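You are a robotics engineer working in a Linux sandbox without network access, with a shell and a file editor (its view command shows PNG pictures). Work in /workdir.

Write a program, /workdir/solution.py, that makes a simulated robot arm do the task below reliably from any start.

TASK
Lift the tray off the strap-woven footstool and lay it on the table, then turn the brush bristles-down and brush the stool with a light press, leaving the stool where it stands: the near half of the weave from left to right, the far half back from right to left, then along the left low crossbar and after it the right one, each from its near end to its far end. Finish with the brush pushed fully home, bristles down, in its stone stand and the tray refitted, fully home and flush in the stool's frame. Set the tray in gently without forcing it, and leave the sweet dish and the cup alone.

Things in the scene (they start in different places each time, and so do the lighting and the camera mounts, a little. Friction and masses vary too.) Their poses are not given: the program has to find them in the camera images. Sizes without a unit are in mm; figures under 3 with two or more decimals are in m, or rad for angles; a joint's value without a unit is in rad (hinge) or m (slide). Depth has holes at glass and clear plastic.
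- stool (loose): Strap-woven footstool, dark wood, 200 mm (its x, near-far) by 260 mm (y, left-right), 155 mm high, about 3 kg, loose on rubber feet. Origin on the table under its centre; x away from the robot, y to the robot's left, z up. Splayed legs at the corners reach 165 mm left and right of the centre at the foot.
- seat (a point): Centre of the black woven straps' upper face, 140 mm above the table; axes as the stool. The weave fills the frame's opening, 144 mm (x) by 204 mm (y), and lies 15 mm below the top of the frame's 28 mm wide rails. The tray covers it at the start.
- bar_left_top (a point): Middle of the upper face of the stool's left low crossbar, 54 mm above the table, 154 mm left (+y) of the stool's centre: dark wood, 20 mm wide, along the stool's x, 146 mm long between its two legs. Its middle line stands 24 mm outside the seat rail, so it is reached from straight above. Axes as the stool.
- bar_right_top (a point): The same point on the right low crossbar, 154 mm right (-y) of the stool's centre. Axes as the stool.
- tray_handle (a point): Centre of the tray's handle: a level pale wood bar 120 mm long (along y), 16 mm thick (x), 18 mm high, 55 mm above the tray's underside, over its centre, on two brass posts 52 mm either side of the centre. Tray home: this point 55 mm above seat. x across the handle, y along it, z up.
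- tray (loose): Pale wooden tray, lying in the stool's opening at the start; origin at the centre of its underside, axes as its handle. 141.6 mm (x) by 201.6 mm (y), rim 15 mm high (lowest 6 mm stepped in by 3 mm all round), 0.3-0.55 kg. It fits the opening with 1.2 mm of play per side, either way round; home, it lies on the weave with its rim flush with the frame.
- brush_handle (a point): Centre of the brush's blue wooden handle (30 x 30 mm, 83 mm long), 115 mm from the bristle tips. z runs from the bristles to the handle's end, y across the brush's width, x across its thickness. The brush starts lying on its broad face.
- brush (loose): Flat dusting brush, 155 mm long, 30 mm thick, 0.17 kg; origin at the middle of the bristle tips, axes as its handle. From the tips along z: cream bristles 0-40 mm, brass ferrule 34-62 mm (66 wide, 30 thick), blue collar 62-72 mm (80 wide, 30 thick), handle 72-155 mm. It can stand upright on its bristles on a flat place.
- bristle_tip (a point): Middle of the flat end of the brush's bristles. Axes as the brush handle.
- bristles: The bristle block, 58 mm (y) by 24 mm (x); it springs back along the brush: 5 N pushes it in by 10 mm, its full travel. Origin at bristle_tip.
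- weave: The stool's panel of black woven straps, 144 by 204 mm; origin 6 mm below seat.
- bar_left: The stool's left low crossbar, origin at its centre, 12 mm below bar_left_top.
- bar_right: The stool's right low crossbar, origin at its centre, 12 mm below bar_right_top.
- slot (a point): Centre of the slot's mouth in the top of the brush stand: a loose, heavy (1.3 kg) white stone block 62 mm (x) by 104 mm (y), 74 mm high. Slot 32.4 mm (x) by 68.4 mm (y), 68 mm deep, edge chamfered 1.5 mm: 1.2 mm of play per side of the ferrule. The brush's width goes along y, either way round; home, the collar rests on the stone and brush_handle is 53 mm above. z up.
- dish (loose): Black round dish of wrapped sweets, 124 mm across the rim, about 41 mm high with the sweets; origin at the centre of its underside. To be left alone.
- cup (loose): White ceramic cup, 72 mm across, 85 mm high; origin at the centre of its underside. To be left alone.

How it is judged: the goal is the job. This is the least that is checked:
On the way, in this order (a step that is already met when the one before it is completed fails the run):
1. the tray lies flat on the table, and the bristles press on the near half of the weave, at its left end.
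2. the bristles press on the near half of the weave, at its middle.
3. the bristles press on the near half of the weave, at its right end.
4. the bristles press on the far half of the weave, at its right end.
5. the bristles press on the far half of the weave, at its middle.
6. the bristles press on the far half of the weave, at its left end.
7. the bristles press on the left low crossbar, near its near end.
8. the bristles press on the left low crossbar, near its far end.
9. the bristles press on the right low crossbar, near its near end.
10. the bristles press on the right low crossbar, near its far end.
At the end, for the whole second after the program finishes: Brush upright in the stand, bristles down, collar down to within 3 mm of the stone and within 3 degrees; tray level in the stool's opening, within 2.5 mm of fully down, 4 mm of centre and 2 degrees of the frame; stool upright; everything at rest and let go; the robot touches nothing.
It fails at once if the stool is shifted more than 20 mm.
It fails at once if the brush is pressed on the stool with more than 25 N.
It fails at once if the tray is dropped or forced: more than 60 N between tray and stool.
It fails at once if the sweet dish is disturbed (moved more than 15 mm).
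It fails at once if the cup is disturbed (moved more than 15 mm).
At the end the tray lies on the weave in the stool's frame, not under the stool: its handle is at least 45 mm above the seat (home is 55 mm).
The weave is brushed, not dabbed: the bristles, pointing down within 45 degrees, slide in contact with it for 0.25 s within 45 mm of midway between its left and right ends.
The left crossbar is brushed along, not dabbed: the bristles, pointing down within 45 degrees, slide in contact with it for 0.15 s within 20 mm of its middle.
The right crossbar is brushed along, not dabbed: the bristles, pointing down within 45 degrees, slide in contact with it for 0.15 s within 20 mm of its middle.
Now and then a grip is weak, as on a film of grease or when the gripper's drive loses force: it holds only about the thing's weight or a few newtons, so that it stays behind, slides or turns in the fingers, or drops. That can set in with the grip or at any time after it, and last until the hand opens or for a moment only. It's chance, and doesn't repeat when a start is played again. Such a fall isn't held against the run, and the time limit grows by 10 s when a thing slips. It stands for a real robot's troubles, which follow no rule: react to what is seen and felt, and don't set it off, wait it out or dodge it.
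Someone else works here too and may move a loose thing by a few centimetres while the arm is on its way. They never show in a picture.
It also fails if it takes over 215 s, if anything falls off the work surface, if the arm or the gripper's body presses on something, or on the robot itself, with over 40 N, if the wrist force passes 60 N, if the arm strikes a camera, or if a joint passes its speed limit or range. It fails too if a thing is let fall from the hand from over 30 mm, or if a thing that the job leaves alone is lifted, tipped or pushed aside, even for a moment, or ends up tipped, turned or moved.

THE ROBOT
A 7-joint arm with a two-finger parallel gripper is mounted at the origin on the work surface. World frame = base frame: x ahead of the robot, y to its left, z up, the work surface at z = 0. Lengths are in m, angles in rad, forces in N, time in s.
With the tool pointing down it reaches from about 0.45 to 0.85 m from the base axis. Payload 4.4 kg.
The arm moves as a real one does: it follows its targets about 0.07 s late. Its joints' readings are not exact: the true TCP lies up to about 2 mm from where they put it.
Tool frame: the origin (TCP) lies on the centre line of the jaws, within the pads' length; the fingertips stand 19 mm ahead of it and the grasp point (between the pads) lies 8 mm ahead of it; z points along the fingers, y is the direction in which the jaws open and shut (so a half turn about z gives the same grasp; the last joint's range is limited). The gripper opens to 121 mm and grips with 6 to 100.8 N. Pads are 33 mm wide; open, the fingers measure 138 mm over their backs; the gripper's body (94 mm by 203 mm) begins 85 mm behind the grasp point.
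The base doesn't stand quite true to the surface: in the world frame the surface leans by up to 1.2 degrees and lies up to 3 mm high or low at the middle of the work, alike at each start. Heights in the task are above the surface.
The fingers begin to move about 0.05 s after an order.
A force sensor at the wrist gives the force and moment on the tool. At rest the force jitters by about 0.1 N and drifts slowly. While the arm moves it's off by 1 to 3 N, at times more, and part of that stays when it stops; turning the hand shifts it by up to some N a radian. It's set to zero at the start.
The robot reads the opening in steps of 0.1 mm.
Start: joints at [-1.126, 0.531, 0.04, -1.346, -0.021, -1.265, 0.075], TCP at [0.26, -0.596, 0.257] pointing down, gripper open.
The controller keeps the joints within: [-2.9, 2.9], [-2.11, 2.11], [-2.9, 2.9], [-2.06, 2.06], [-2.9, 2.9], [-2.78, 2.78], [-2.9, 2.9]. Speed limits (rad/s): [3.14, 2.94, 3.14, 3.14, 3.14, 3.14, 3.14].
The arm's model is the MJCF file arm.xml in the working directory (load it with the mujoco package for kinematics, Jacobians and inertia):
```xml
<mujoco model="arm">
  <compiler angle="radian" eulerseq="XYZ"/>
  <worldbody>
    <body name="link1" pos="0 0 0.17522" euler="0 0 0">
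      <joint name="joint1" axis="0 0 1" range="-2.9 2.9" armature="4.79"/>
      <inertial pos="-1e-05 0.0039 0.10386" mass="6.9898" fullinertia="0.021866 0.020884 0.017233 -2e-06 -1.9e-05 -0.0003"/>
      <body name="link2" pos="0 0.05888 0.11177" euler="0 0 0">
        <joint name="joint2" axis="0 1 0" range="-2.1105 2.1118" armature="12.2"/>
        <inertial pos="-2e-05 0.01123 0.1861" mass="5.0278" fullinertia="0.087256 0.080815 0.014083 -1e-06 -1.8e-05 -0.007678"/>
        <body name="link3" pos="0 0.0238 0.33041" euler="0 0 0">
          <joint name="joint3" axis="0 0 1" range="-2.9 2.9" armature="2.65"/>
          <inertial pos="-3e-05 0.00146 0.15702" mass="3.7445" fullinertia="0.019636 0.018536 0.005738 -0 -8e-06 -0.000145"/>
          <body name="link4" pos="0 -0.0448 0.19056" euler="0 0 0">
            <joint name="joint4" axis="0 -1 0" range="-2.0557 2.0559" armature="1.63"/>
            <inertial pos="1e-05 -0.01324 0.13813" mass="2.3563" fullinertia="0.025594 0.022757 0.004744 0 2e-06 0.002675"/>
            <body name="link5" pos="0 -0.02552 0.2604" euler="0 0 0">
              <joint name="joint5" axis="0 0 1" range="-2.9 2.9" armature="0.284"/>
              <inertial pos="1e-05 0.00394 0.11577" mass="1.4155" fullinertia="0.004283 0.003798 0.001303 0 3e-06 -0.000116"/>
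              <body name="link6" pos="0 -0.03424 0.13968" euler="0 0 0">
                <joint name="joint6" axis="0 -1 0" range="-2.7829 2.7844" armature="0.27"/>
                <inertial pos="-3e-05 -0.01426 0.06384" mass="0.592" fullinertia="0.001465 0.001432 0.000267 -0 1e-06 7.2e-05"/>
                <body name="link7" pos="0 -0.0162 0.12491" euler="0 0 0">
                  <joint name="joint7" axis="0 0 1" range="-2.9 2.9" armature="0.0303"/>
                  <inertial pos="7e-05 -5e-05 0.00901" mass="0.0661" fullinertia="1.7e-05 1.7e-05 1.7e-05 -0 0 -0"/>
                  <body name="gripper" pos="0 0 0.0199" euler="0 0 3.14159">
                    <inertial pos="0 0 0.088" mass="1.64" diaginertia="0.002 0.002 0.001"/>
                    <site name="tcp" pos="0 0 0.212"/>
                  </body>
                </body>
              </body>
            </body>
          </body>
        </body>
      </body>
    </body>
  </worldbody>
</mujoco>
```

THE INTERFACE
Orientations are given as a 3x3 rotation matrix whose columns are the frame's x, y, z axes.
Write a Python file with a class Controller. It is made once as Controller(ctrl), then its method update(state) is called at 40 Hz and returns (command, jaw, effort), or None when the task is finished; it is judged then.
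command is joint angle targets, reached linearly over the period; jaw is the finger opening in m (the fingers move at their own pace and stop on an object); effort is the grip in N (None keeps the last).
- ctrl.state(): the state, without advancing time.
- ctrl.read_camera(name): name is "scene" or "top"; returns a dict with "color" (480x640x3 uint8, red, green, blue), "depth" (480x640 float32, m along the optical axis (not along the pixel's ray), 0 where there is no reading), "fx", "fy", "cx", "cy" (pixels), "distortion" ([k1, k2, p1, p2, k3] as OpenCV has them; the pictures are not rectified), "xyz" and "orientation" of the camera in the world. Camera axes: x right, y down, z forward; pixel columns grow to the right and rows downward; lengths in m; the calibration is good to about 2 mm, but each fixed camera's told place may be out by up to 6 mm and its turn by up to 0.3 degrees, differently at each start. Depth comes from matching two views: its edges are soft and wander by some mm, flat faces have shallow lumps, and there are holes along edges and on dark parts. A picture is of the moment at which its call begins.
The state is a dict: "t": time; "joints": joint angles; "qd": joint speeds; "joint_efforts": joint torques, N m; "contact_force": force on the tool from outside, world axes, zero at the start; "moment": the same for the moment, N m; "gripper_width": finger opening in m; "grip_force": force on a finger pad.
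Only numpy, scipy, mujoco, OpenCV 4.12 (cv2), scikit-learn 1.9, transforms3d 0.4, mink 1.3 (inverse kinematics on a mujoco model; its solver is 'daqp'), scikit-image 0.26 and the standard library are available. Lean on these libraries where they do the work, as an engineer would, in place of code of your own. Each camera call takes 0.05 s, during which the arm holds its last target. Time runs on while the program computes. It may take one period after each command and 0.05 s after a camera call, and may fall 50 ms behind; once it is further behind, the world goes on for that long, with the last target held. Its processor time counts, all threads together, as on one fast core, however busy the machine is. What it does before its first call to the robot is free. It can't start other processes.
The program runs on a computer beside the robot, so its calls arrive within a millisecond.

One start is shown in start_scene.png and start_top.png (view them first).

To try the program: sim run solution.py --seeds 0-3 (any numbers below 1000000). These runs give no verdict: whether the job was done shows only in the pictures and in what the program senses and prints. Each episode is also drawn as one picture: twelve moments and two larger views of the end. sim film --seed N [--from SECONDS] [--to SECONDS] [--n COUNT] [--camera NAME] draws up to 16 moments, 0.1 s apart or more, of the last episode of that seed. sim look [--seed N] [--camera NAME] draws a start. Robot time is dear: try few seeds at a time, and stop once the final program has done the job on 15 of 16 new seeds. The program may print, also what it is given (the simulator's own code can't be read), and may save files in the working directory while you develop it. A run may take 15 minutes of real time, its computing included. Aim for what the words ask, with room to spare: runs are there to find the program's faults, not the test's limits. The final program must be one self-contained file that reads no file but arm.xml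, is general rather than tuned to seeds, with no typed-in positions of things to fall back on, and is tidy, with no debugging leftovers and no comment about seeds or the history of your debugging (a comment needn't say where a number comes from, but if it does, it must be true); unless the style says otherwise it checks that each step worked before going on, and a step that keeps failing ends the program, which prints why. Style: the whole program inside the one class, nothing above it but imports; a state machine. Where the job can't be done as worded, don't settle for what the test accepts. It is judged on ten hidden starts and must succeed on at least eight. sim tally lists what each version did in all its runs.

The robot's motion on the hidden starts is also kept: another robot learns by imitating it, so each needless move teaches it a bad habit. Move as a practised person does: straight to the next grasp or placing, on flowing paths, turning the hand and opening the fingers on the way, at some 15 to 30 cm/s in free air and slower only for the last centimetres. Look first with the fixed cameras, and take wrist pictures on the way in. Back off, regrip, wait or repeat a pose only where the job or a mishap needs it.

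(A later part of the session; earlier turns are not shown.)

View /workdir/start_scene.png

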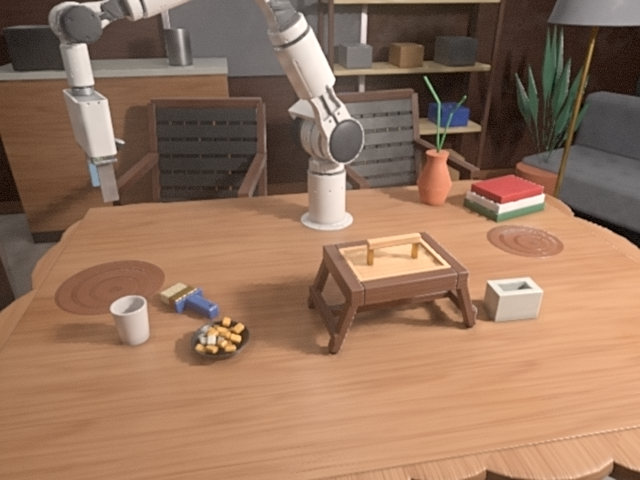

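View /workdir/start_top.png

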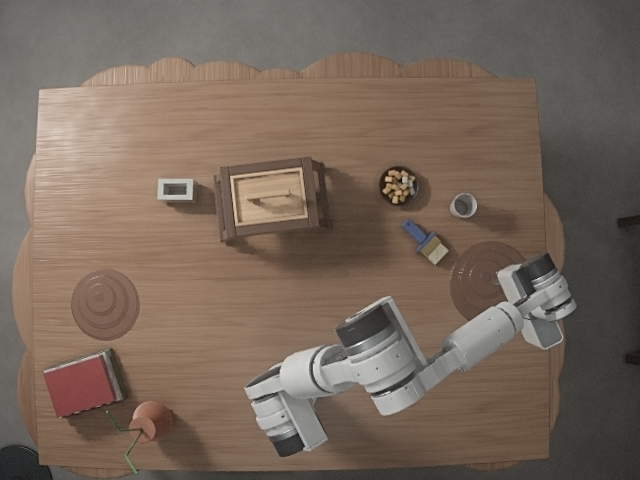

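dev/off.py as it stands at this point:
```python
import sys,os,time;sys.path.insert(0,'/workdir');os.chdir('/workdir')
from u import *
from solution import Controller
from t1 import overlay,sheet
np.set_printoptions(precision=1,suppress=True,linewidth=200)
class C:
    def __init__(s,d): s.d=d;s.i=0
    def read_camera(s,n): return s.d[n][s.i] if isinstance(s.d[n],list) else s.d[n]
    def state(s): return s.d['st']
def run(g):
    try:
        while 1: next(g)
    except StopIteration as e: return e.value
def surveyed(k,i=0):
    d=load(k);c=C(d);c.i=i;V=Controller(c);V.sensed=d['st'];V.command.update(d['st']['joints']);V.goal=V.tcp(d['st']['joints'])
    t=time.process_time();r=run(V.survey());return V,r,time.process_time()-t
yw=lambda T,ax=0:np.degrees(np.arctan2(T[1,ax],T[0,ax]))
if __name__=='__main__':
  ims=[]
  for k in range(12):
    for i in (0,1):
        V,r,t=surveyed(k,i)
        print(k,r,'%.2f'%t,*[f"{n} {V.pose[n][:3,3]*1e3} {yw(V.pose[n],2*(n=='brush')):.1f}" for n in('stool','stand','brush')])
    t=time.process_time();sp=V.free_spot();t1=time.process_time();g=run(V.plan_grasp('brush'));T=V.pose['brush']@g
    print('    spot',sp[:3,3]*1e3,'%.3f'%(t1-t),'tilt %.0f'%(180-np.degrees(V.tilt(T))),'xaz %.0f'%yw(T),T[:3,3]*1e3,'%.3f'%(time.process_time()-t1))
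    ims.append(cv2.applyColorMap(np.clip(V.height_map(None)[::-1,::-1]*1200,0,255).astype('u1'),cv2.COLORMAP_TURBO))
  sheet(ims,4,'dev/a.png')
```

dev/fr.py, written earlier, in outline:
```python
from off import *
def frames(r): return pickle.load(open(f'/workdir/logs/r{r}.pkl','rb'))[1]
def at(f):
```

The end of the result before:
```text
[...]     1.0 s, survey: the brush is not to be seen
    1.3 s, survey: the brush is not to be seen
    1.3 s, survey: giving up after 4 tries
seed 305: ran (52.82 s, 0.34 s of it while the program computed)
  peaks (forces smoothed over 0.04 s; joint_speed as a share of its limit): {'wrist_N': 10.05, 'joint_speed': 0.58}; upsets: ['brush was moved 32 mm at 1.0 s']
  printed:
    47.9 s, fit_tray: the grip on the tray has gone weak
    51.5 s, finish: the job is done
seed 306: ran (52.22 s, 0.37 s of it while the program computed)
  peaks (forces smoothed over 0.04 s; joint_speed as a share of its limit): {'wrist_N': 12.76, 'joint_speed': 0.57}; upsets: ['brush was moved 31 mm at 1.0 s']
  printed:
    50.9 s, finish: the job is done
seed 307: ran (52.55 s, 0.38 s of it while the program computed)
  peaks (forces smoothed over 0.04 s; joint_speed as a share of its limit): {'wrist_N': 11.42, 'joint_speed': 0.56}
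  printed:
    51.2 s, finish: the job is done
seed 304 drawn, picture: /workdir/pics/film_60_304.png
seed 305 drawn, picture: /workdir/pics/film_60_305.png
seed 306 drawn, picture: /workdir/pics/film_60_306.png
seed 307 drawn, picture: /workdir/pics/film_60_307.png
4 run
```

```bash
cd /workdir/dev && cat cap.py u.py; ls -la ../data | head -4
```

View /workdir/pics/film_60_304.png

```text
import numpy as np, pickle, time, os
class Controller:
    def __init__(s, ctrl):
        s.c=ctrl
    def update(s, st):
        d={'st':st}
        for n in ('scene','top'):
            d[n]=[s.c.read_camera(n) for _ in range(3)]
        k=len(os.listdir('/workdir/data'))
        pickle.dump(d,open(f'/workdir/data/c{k}.pkl','wb'))
        print(k,st)
        for n in ('scene','top'):
            print({a:b for a,b in d[n][0].items() if a not in('color','depth')})
        return None
import pickle,numpy as np,cv2
def load(k): return pickle.load(open(f'/workdir/data/c{k}.pkl','rb'))
def cloud(c):
    K=np.array([[c['fx'],0,c['cx']],[0,c['fy'],c['cy']],[0,0,1]])
    u,v=np.meshgrid(np.arange(640.),np.arange(480.))
    n=cv2.undistortPoints(np.stack([u,v],-1).reshape(-1,1,2),K,c['distortion']).reshape(480,640,2)
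    r=np.dstack([n,np.ones((480,640))])
    return (r*c['depth'][...,None])@c['orientation'].T+c['xyz'], c['depth']>0
total 151256
drwxr-xr-x 2 agent agent     4096 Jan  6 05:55 .
drwxr-xr-x 6 agent agent     4096 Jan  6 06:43 ..
-rw-r--r-- 1 agent agent 12905435 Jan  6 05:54 c0.pkl
```

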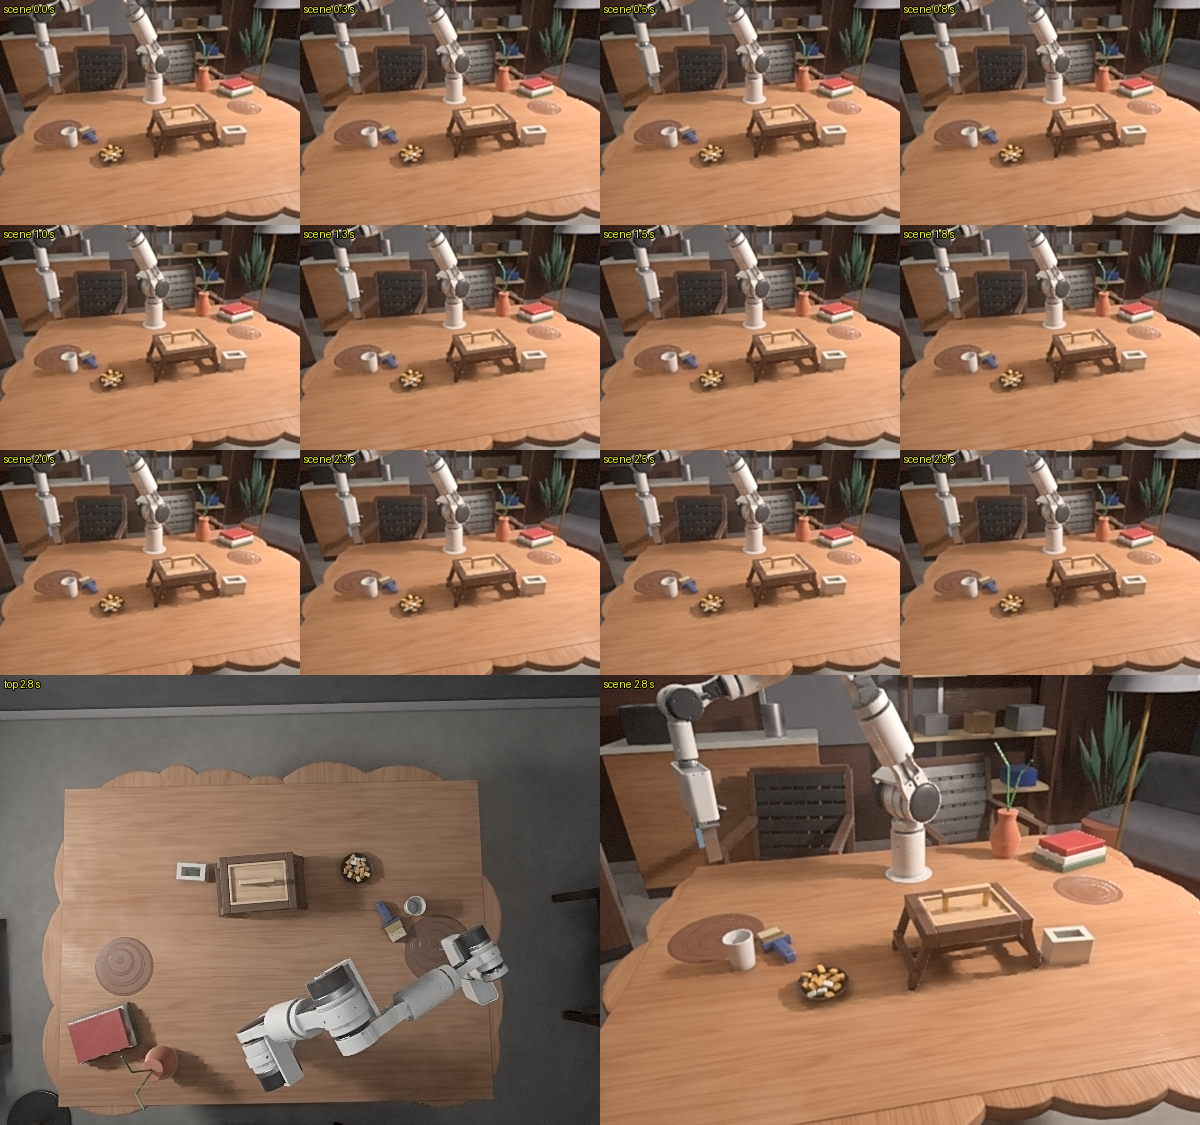

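```bash
cd /workdir && cat > dev/cap.py <<'E'
import numpy as np, pickle, time, os
class Controller:
    def __init__(s, ctrl): s.c=ctrl
    def update(s, st):
        d={'st':st}
        for n in ('scene','top'): d[n]=[s.c.read_camera(n) for _ in range(2)]
        p='/workdir/data/x%s.pkl'%os.urandom(4).hex();pickle.dump(d,open(p,'wb'));print(p)
E
for s in 302,304 310-321 322-333; do sim run dev/cap.py --seeds $s; done > dev/out.txt; python - <<'P'
import re,os
for s,p in re.findall(r'seed (\d+): .*?(/workdir/data/x\w+\.pkl)',open('/workdir/dev/out.txt').read(),re.S): os.rename(p,f'/workdir/data/c{s}.pkl')
P
cd dev; cat > o23.py <<'E'
from off import *
B=Controller.refine;Q=[]
def spy(s,v,n,g,*a):
    p,q=B(s,v,n,g,*a);Q.append((n,q));return p,q
Controller.refine=spy
for k in (map(int,sys.argv[1:]) if sys.argv[1:] else [*range(12),302,304,*range(310,334)]):
    o=[]
    for i in (0,1):
        Q.clear()
        try:
            V,r,t=surveyed(k,i);o.append('%.2fs '%t+' '.join('%s %s %.0f q%.2f'%(n[:3],np.round(V.pose[n][:2+(n=='brush'),3]*1e3).astype(int),yw(V.pose[n],2*(n=='brush')),[q for m,q in Q if m==n][-1]) for n in('stool','stand','brush')))
        except Controller.Mishap as m: o.append('FAIL %s %s'%(m,[(n[:3],round(float(q),2)) for n,q in Q[-9:]]))
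    try:
        V.free_spot();V.pose['tray']=V.free_spot();g=run(V.plan_grasp('brush'));o.append('tilt %.0f'%(180-np.degrees(V.tilt(V.pose['brush']@g))))
    except Exception as m: o.append('PLANFAIL %s'%m)
    print(k,*o,sep=' | ')
E
OMP_NUM_THREADS=1 python o23.py
```

```text
0 | 0.52s sto [551 -23] -14 q0.90 sta [ 633 -325] -15 q0.90 bru [ 355 -425   15] 29 q0.84 | 0.44s sto [551 -23] -14 q0.90 sta [ 633 -325] -15 q0.94 bru [ 355 -425   15] 29 q0.84 | tilt 30
1 | 0.44s sto [548  45] 13 q0.83 sta [604 331] -3 q0.86 bru [ 361 -473   15] 43 q0.75 | 0.42s sto [548  45] 13 q0.81 sta [604 331] -3 q0.85 bru [ 361 -473   15] 43 q0.75 | tilt 30
2 | 0.67s sto [564  27] -6 q0.82 sta [ 618 -328] 16 q0.90 bru [ 329 -424   15] 34 q0.78 | 0.55s sto [564  26] -6 q0.81 sta [ 618 -328] 16 q0.87 bru [ 329 -424   15] 34 q0.80 | tilt 40
3 | 0.46s sto [531 -18] -12 q0.87 sta [ 636 -316] 6 q0.93 bru [ 339 -437   15] 33 q0.83 | 0.48s sto [531 -18] -12 q0.90 sta [ 636 -316] 6 q0.91 bru [ 339 -437   15] 33 q0.83 | tilt 40
4 | 0.49s sto [527 -28] 3 q0.89 sta [608 318] 21 q0.86 bru [ 371 -471   15] 44 q0.86 | 0.44s sto [527 -28] 3 q0.90 sta [608 318] 20 q0.84 bru [ 372 -471   15] 44 q0.84 | tilt 30
5 | 0.42s sto [565   1] -12 q0.86 sta [605 329] -6 q0.92 bru [ 373 -446   15] 42 q0.84 | 0.41s sto [565   1] -12 q0.86 sta [605 328] -6 q0.90 bru [ 373 -446   15] 42 q0.84 | tilt 30
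6 | 0.43s sto [542 -18] -3 q0.82 sta [ 597 -337] 13 q0.93 bru [ 361 -472   15] 52 q0.78 | 0.42s sto [541 -18] -3 q0.82 sta [ 597 -337] 13 q0.94 bru [ 361 -472   15] 53 q0.77 | tilt 20
7 | 0.42s sto [550  43] -8 q0.87 sta [598 316] 2 q0.86 bru [ 372 -448   15] 37 q0.83 | 0.42s sto [550  43] -8 q0.87 sta [598 316] 2 q0.90 bru [ 372 -448   15] 38 q0.85 | tilt 40
8 | 0.43s sto [540  48] 8 q0.86 sta [601 299] -4 q0.93 bru [ 333 -453   15] 37 q0.87 | 0.44s sto [540  48] 8 q0.90 sta [600 299] -4 q0.93 bru [ 334 -453   15] 37 q0.85 | tilt 40
9 | 0.43s sto [561 -19] 8 q0.86 sta [ 608 -315] 14 q0.92 bru [ 322 -451   15] 31 q0.85 | 0.50s sto [561 -19] 8 q0.84 sta [ 608 -315] 14 q0.93 bru [ 322 -451   15] 31 q0.85 | tilt 40
10 | 0.53s sto [524  -6] -13 q0.88 sta [612 298] 13 q0.89 bru [ 380 -448   15] 43 q0.87 | 0.43s sto [525  -7] -13 q0.86 sta [612 299] 13 q0.85 bru [ 380 -448   15] 43 q0.88 | tilt 30
11 | 0.59s sto [575 -26] -10 q0.87 sta [621 329] 20 q0.90 bru [ 358 -418   15] 39 q0.82 | 0.64s sto [575 -25] -10 q0.88 sta [621 329] 21 q0.90 bru [ 358 -418   15] 39 q0.84 | tilt 30
302 | 0.45s sto [555  23] 2 q0.93 sta [599 301] -9 q0.86 bru [ 374 -420   15] 56 q0.85 | 0.44s sto [555  23] 2 q0.91 sta [599 301] -8 q0.86 bru [ 374 -420   15] 56 q0.86 | tilt 30
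304 | FAIL the brush is not to be seen [('sta', 0.87), ('sta', 0.9), ('bru', 0.47), ('bru', 0.5), ('bru', 0.48), ('bru', 0.57), ('bru', 0.5), ('bru', 0.46), ('bru', 0.53)] | FAIL the brush is not to be seen [('sta', 0.86), ('sta', 0.88), ('bru', 0.48), ('bru', 0.48), ('bru', 0.45), ('bru', 0.44), ('bru', 0.58), ('bru', 0.53), ('bru', 0.55)] | tilt 30
310 | 0.42s sto [541  35] 5 q0.76 sta [ 635 -348] -5 q0.90 bru [ 349 -476   15] 39 q0.68 | 0.42s sto [541  35] 5 q0.77 sta [ 636 -348] -5 q0.86 bru [ 346 -470   13] 43 q0.59 | PLANFAIL the brush's handle cannot be reached
311 | 0.45s sto [529  13] 5 q0.87 sta [ 602 -306] 9 q0.96 bru [ 336 -465   15] 56 q0.84 | 0.49s sto [529  13] 6 q0.89 sta [ 603 -306] 9 q0.95 bru [ 336 -465   15] 56 q0.86 | tilt 30
312 | 0.51s sto [543 -10] -14 q0.77 sta [605 310] -9 q0.93 bru [ 372 -420   15] 38 q0.80 | 0.42s sto [543 -10] -14 q0.75 sta [605 310] -9 q0.89 bru [ 372 -420   15] 38 q0.79 | tilt 30
313 | 0.42s sto [556  -1] -3 q0.83 sta [ 615 -321] 10 q0.95 bru [ 329 -440   15] 36 q0.78 | 0.43s sto [556  -1] -3 q0.81 sta [ 615 -321] 10 q0.94 bru [ 329 -440   15] 36 q0.78 | tilt 40
314 | 0.45s sto [568  23] 2 q0.88 sta [ 621 -312] 18 q0.90 bru [ 379 -445   15] 48 q0.84 | 0.43s sto [568  23] 2 q0.89 sta [ 621 -312] 18 q0.87 bru [ 379 -445   15] 48 q0.85 | tilt 20
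315 | 0.45s sto [562  42] 7 q0.87 sta [ 635 -310] 15 q0.94 bru [ 349 -460   15] 51 q0.81 | 0.44s sto [562  42] 7 q0.85 sta [ 635 -310] 15 q0.95 bru [ 349 -459   15] 51 q0.81 | tilt 40
316 | 0.44s sto [571 -49] 1 q0.82 sta [ 620 -339] 19 q0.91 bru [ 344 -436   15] 55 q0.85 | 0.45s sto [571 -49] 1 q0.79 sta [ 619 -339] 18 q0.91 bru [ 344 -436   15] 55 q0.80 | tilt 30
317 | 0.42s sto [566 -31] 9 q0.86 sta [597 320] -2 q0.89 bru [ 377 -438   15] 31 q0.84 | 0.44s sto [565 -31] 9 q0.88 sta [597 320] -3 q0.90 bru [ 377 -438   15] 31 q0.85 | tilt 40
318 | 0.44s sto [563  27] -11 q0.87 sta [ 627 -339] -11 q0.92 bru [ 363 -440   15] 49 q0.85 | 0.43s sto [563  27] -11 q0.88 sta [ 627 -339] -12 q0.92 bru [ 363 -440   15] 49 q0.84 | tilt 30
319 | 0.42s sto [526  37] -6 q0.86 sta [623 302] 6 q0.86 bru [ 365 -458   15] 54 q0.86 | 0.49s sto [526  38] -6 q0.86 sta [623 302] 6 q0.88 bru [ 364 -458   15] 54 q0.85 | tilt 30
320 | 0.58s sto [562  22] 4 q0.83 sta [625 300] 12 q0.90 bru [ 355 -432   15] 55 q0.82 | 0.56s sto [563  21] 4 q0.84 sta [624 300] 12 q0.87 bru [ 355 -432   15] 55 q0.79 | tilt 30
321 | 0.44s sto [552  39] 6 q0.86 sta [620 309] 19 q0.91 bru [ 344 -423   15] 39 q0.80 | 0.43s sto [552  39] 6 q0.85 sta [620 309] 19 q0.91 bru [ 345 -423   15] 39 q0.82 | tilt 30
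322 | 0.43s sto [530  -9] -7 q0.89 sta [ 616 -334] -22 q0.84 bru [ 359 -440   15] 56 q0.87 | 0.45s sto [530  -9] -7 q0.89 sta [ 616 -334] -23 q0.86 bru [ 359 -440   15] 56 q0.84 | tilt 30
323 | 0.42s sto [536  37] 7 q0.81 sta [610 320] -20 q0.91 bru [ 333 -448   15] 32 q0.87 | 0.43s sto [536  37] 7 q0.82 sta [610 320] -20 q0.91 bru [ 333 -448   15] 32 q0.83 | tilt 40
324 | 0.43s sto [529  11] -5 q0.88 sta [ 631 -317] 1 q0.88 bru [ 381 -421   15] 38 q0.83 | 0.42s sto [529  11] -5 q0.85 sta [ 632 -317] 1 q0.89 bru [ 380 -421   15] 38 q0.80 | tilt 20
325 | 0.43s sto [544  -8] 4 q0.90 sta [ 631 -316] -2 q0.96 bru [ 350 -444   15] 32 q0.84 | 0.42s sto [544  -8] 4 q0.92 sta [ 631 -316] -2 q0.92 bru [ 349 -444   15] 32 q0.84 | tilt 40
326 | 0.43s sto [526   3] 13 q0.85 sta [ 633 -340] -4 q0.91 bru [ 346 -459   15] 37 q0.83 | 0.42s sto [525   3] 13 q0.84 sta [ 633 -340] -5 q0.91 bru [ 346 -460   15] 37 q0.85 | tilt 30
327 | 0.44s sto [561 -24] -10 q0.74 sta [ 631 -307] 19 q0.88 bru [ 362 -422   15] 50 q0.78 | 0.43s sto [561 -24] -10 q0.75 sta [ 631 -307] 19 q0.88 bru [ 363 -420   15] 50 q0.83 | tilt 20
328 | 0.43s sto [562  -3] 5 q0.84 sta [ 632 -322] -10 q0.90 bru [ 351 -441   15] 36 q0.82 | 0.43s sto [562  -3] 5 q0.89 sta [ 632 -322] -10 q0.91 bru [ 351 -441   15] 36 q0.84 | tilt 40
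329 | 0.42s sto [537 -19] 14 q0.66 sta [ 621 -333] -20 q0.84 bru [ 336 -466   11] 44 q0.56 | 0.44s sto [537 -19] 14 q0.62 sta [ 621 -333] -20 q0.84 bru [ 330 -470    6] 43 q0.62 | tilt 19
330 | 0.62s sto [572  44] -7 q0.83 sta [610 318] 18 q0.89 bru [ 331 -452   15] 29 q0.82 | 0.42s sto [572  44] -7 q0.82 sta [611 317] 18 q0.86 bru [ 331 -452   15] 29 q0.80 | tilt 40
331 | 0.45s sto [537 -17] -6 q0.88 sta [ 605 -339] 4 q0.91 bru [ 330 -449   15] 33 q0.84 | 0.49s sto [537 -17] -6 q0.89 sta [ 605 -339] 4 q0.90 bru [ 330 -449   15] 33 q0.86 | tilt 40
332 | 0.66s sto [522  34] 4 q0.85 sta [ 598 -328] 15 q0.91 bru [ 349 -428   15] 32 q0.82 | 0.56s sto [522  34] 4 q0.87 sta [ 598 -328] 15 q0.91 bru [ 349 -428   15] 32 q0.82 | tilt 30
333 | 0.45s sto [568  27] 9 q0.84 sta [ 637 -324] 11 q0.91 bru [ 375 -477   15] 52 q0.84 | 0.47s sto [568  27] 9 q0.86 sta [ 638 -324] 11 q0.93 bru [ 375 -478   15] 53 q0.85 | tilt 30
```

```bash
cd /workdir/dev && cat > o24.py <<'E'
from fr import *
ims=[]
for k in map(int,sys.argv[1:]):
    d=load(k);V=Controller(C(d));V.sensed=d['st'];V.command.update(d['st']['joints']);V.goal=V.tcp(d['st']['joints'])
    try: run(V.survey())
    except V.Mishap as m: print(m)
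    sc,tp=V.picture('scene'),V.picture('top');P=dict(V.pose)
    print(k,'levellers',*[(l[:3,3]*1e3,np.degrees(cv2.Rodrigues(l[:3,:3])[0].ravel())*10) for l in V.levellers.values()])
    for v in (sc,tp):
        V.pose=dict(P);V.pose.pop('brush',None)
        try: run(V.find([v],'brush'));p=V.pose['brush'];print('  ',v.camera,p[:3,3]*1e3,yw(p,2).round(1),V.refine([v],'brush',p,V.resting(p))[1].round(2))
        except V.Mishap as m: print(m);continue
        ims.append(ov(V,v,['brush'],S=6,pad=25));ims.append(ov(V,v,['stool','tray']))
        p,q=V.refine([v],'stool',P['stool'],V.resting(P['stool']));print('     stool',(p-P['stool'])[:3,3]*1e3,q.round(2), 'stand',(V.refine([v],'stand',P['stand'],V.resting(P['stand']))[0]-P['stand'])[:3,3]*1e3)
sheet(ims,4,'dev/a.png')
E
OMP_NUM_THREADS=1 python o24.py 304 310 329
```

View /workdir/dev/a.png

```text
the brush is not to be seen
304 levellers (array([ 0.1,  0. , -6.1]), array([ 3.1, -8.7,  0. ])) (array([-2.3, 10.1, -6.7]), array([-0.3, -7.8,  0. ]))
   scene [ 347.2 -481.4   15. ] 29.4 0.8
     stool [ 0.  -0.3 -0. ] 0.91 stand [ 0.  0. -0.]
   top [ 346.4 -456.3    6.4] 30.4 0.91
     stool [-0.1 -0.4 -0. ] 0.71 stand [-3.  10.4 -0. ]
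310 levellers (array([  0.2,   0.1, -12.5]), array([  4.2, -10.4,   0. ])) (array([-12.9,   5.3,  -6.1]), array([ 1. , -6.3, -0. ]))
   scene [ 348.1 -485.5   15. ] 42.6 0.86
     stool [ 0. -0. -0.] 0.88 stand [ 0.  0. -0.]
   top [ 345.4 -468.4   15. ] 44.2 0.95
     stool [ 1.3 -8.4 -0. ] 0.72 stand [-5.1  2.8 -0. ]
329 levellers (array([  0.1,  -0. , -11.3]), array([-1.4, -7.5,  0. ])) (array([ -1.1,   9.4, -10.9]), array([ 2.9, -9.9, -0. ]))
   scene [ 345.3 -463.8   15. ] 43.2 0.81
     stool [ 0.1 -0.3 -0. ] 0.86 stand [-0. -0. -0.]
   top [ 329.8 -470.6   15. ] 44.0 0.88
     stool [-1.9 -1.3 -0. ] 0.7 stand [-3.3 -9.5 -0. ]
```

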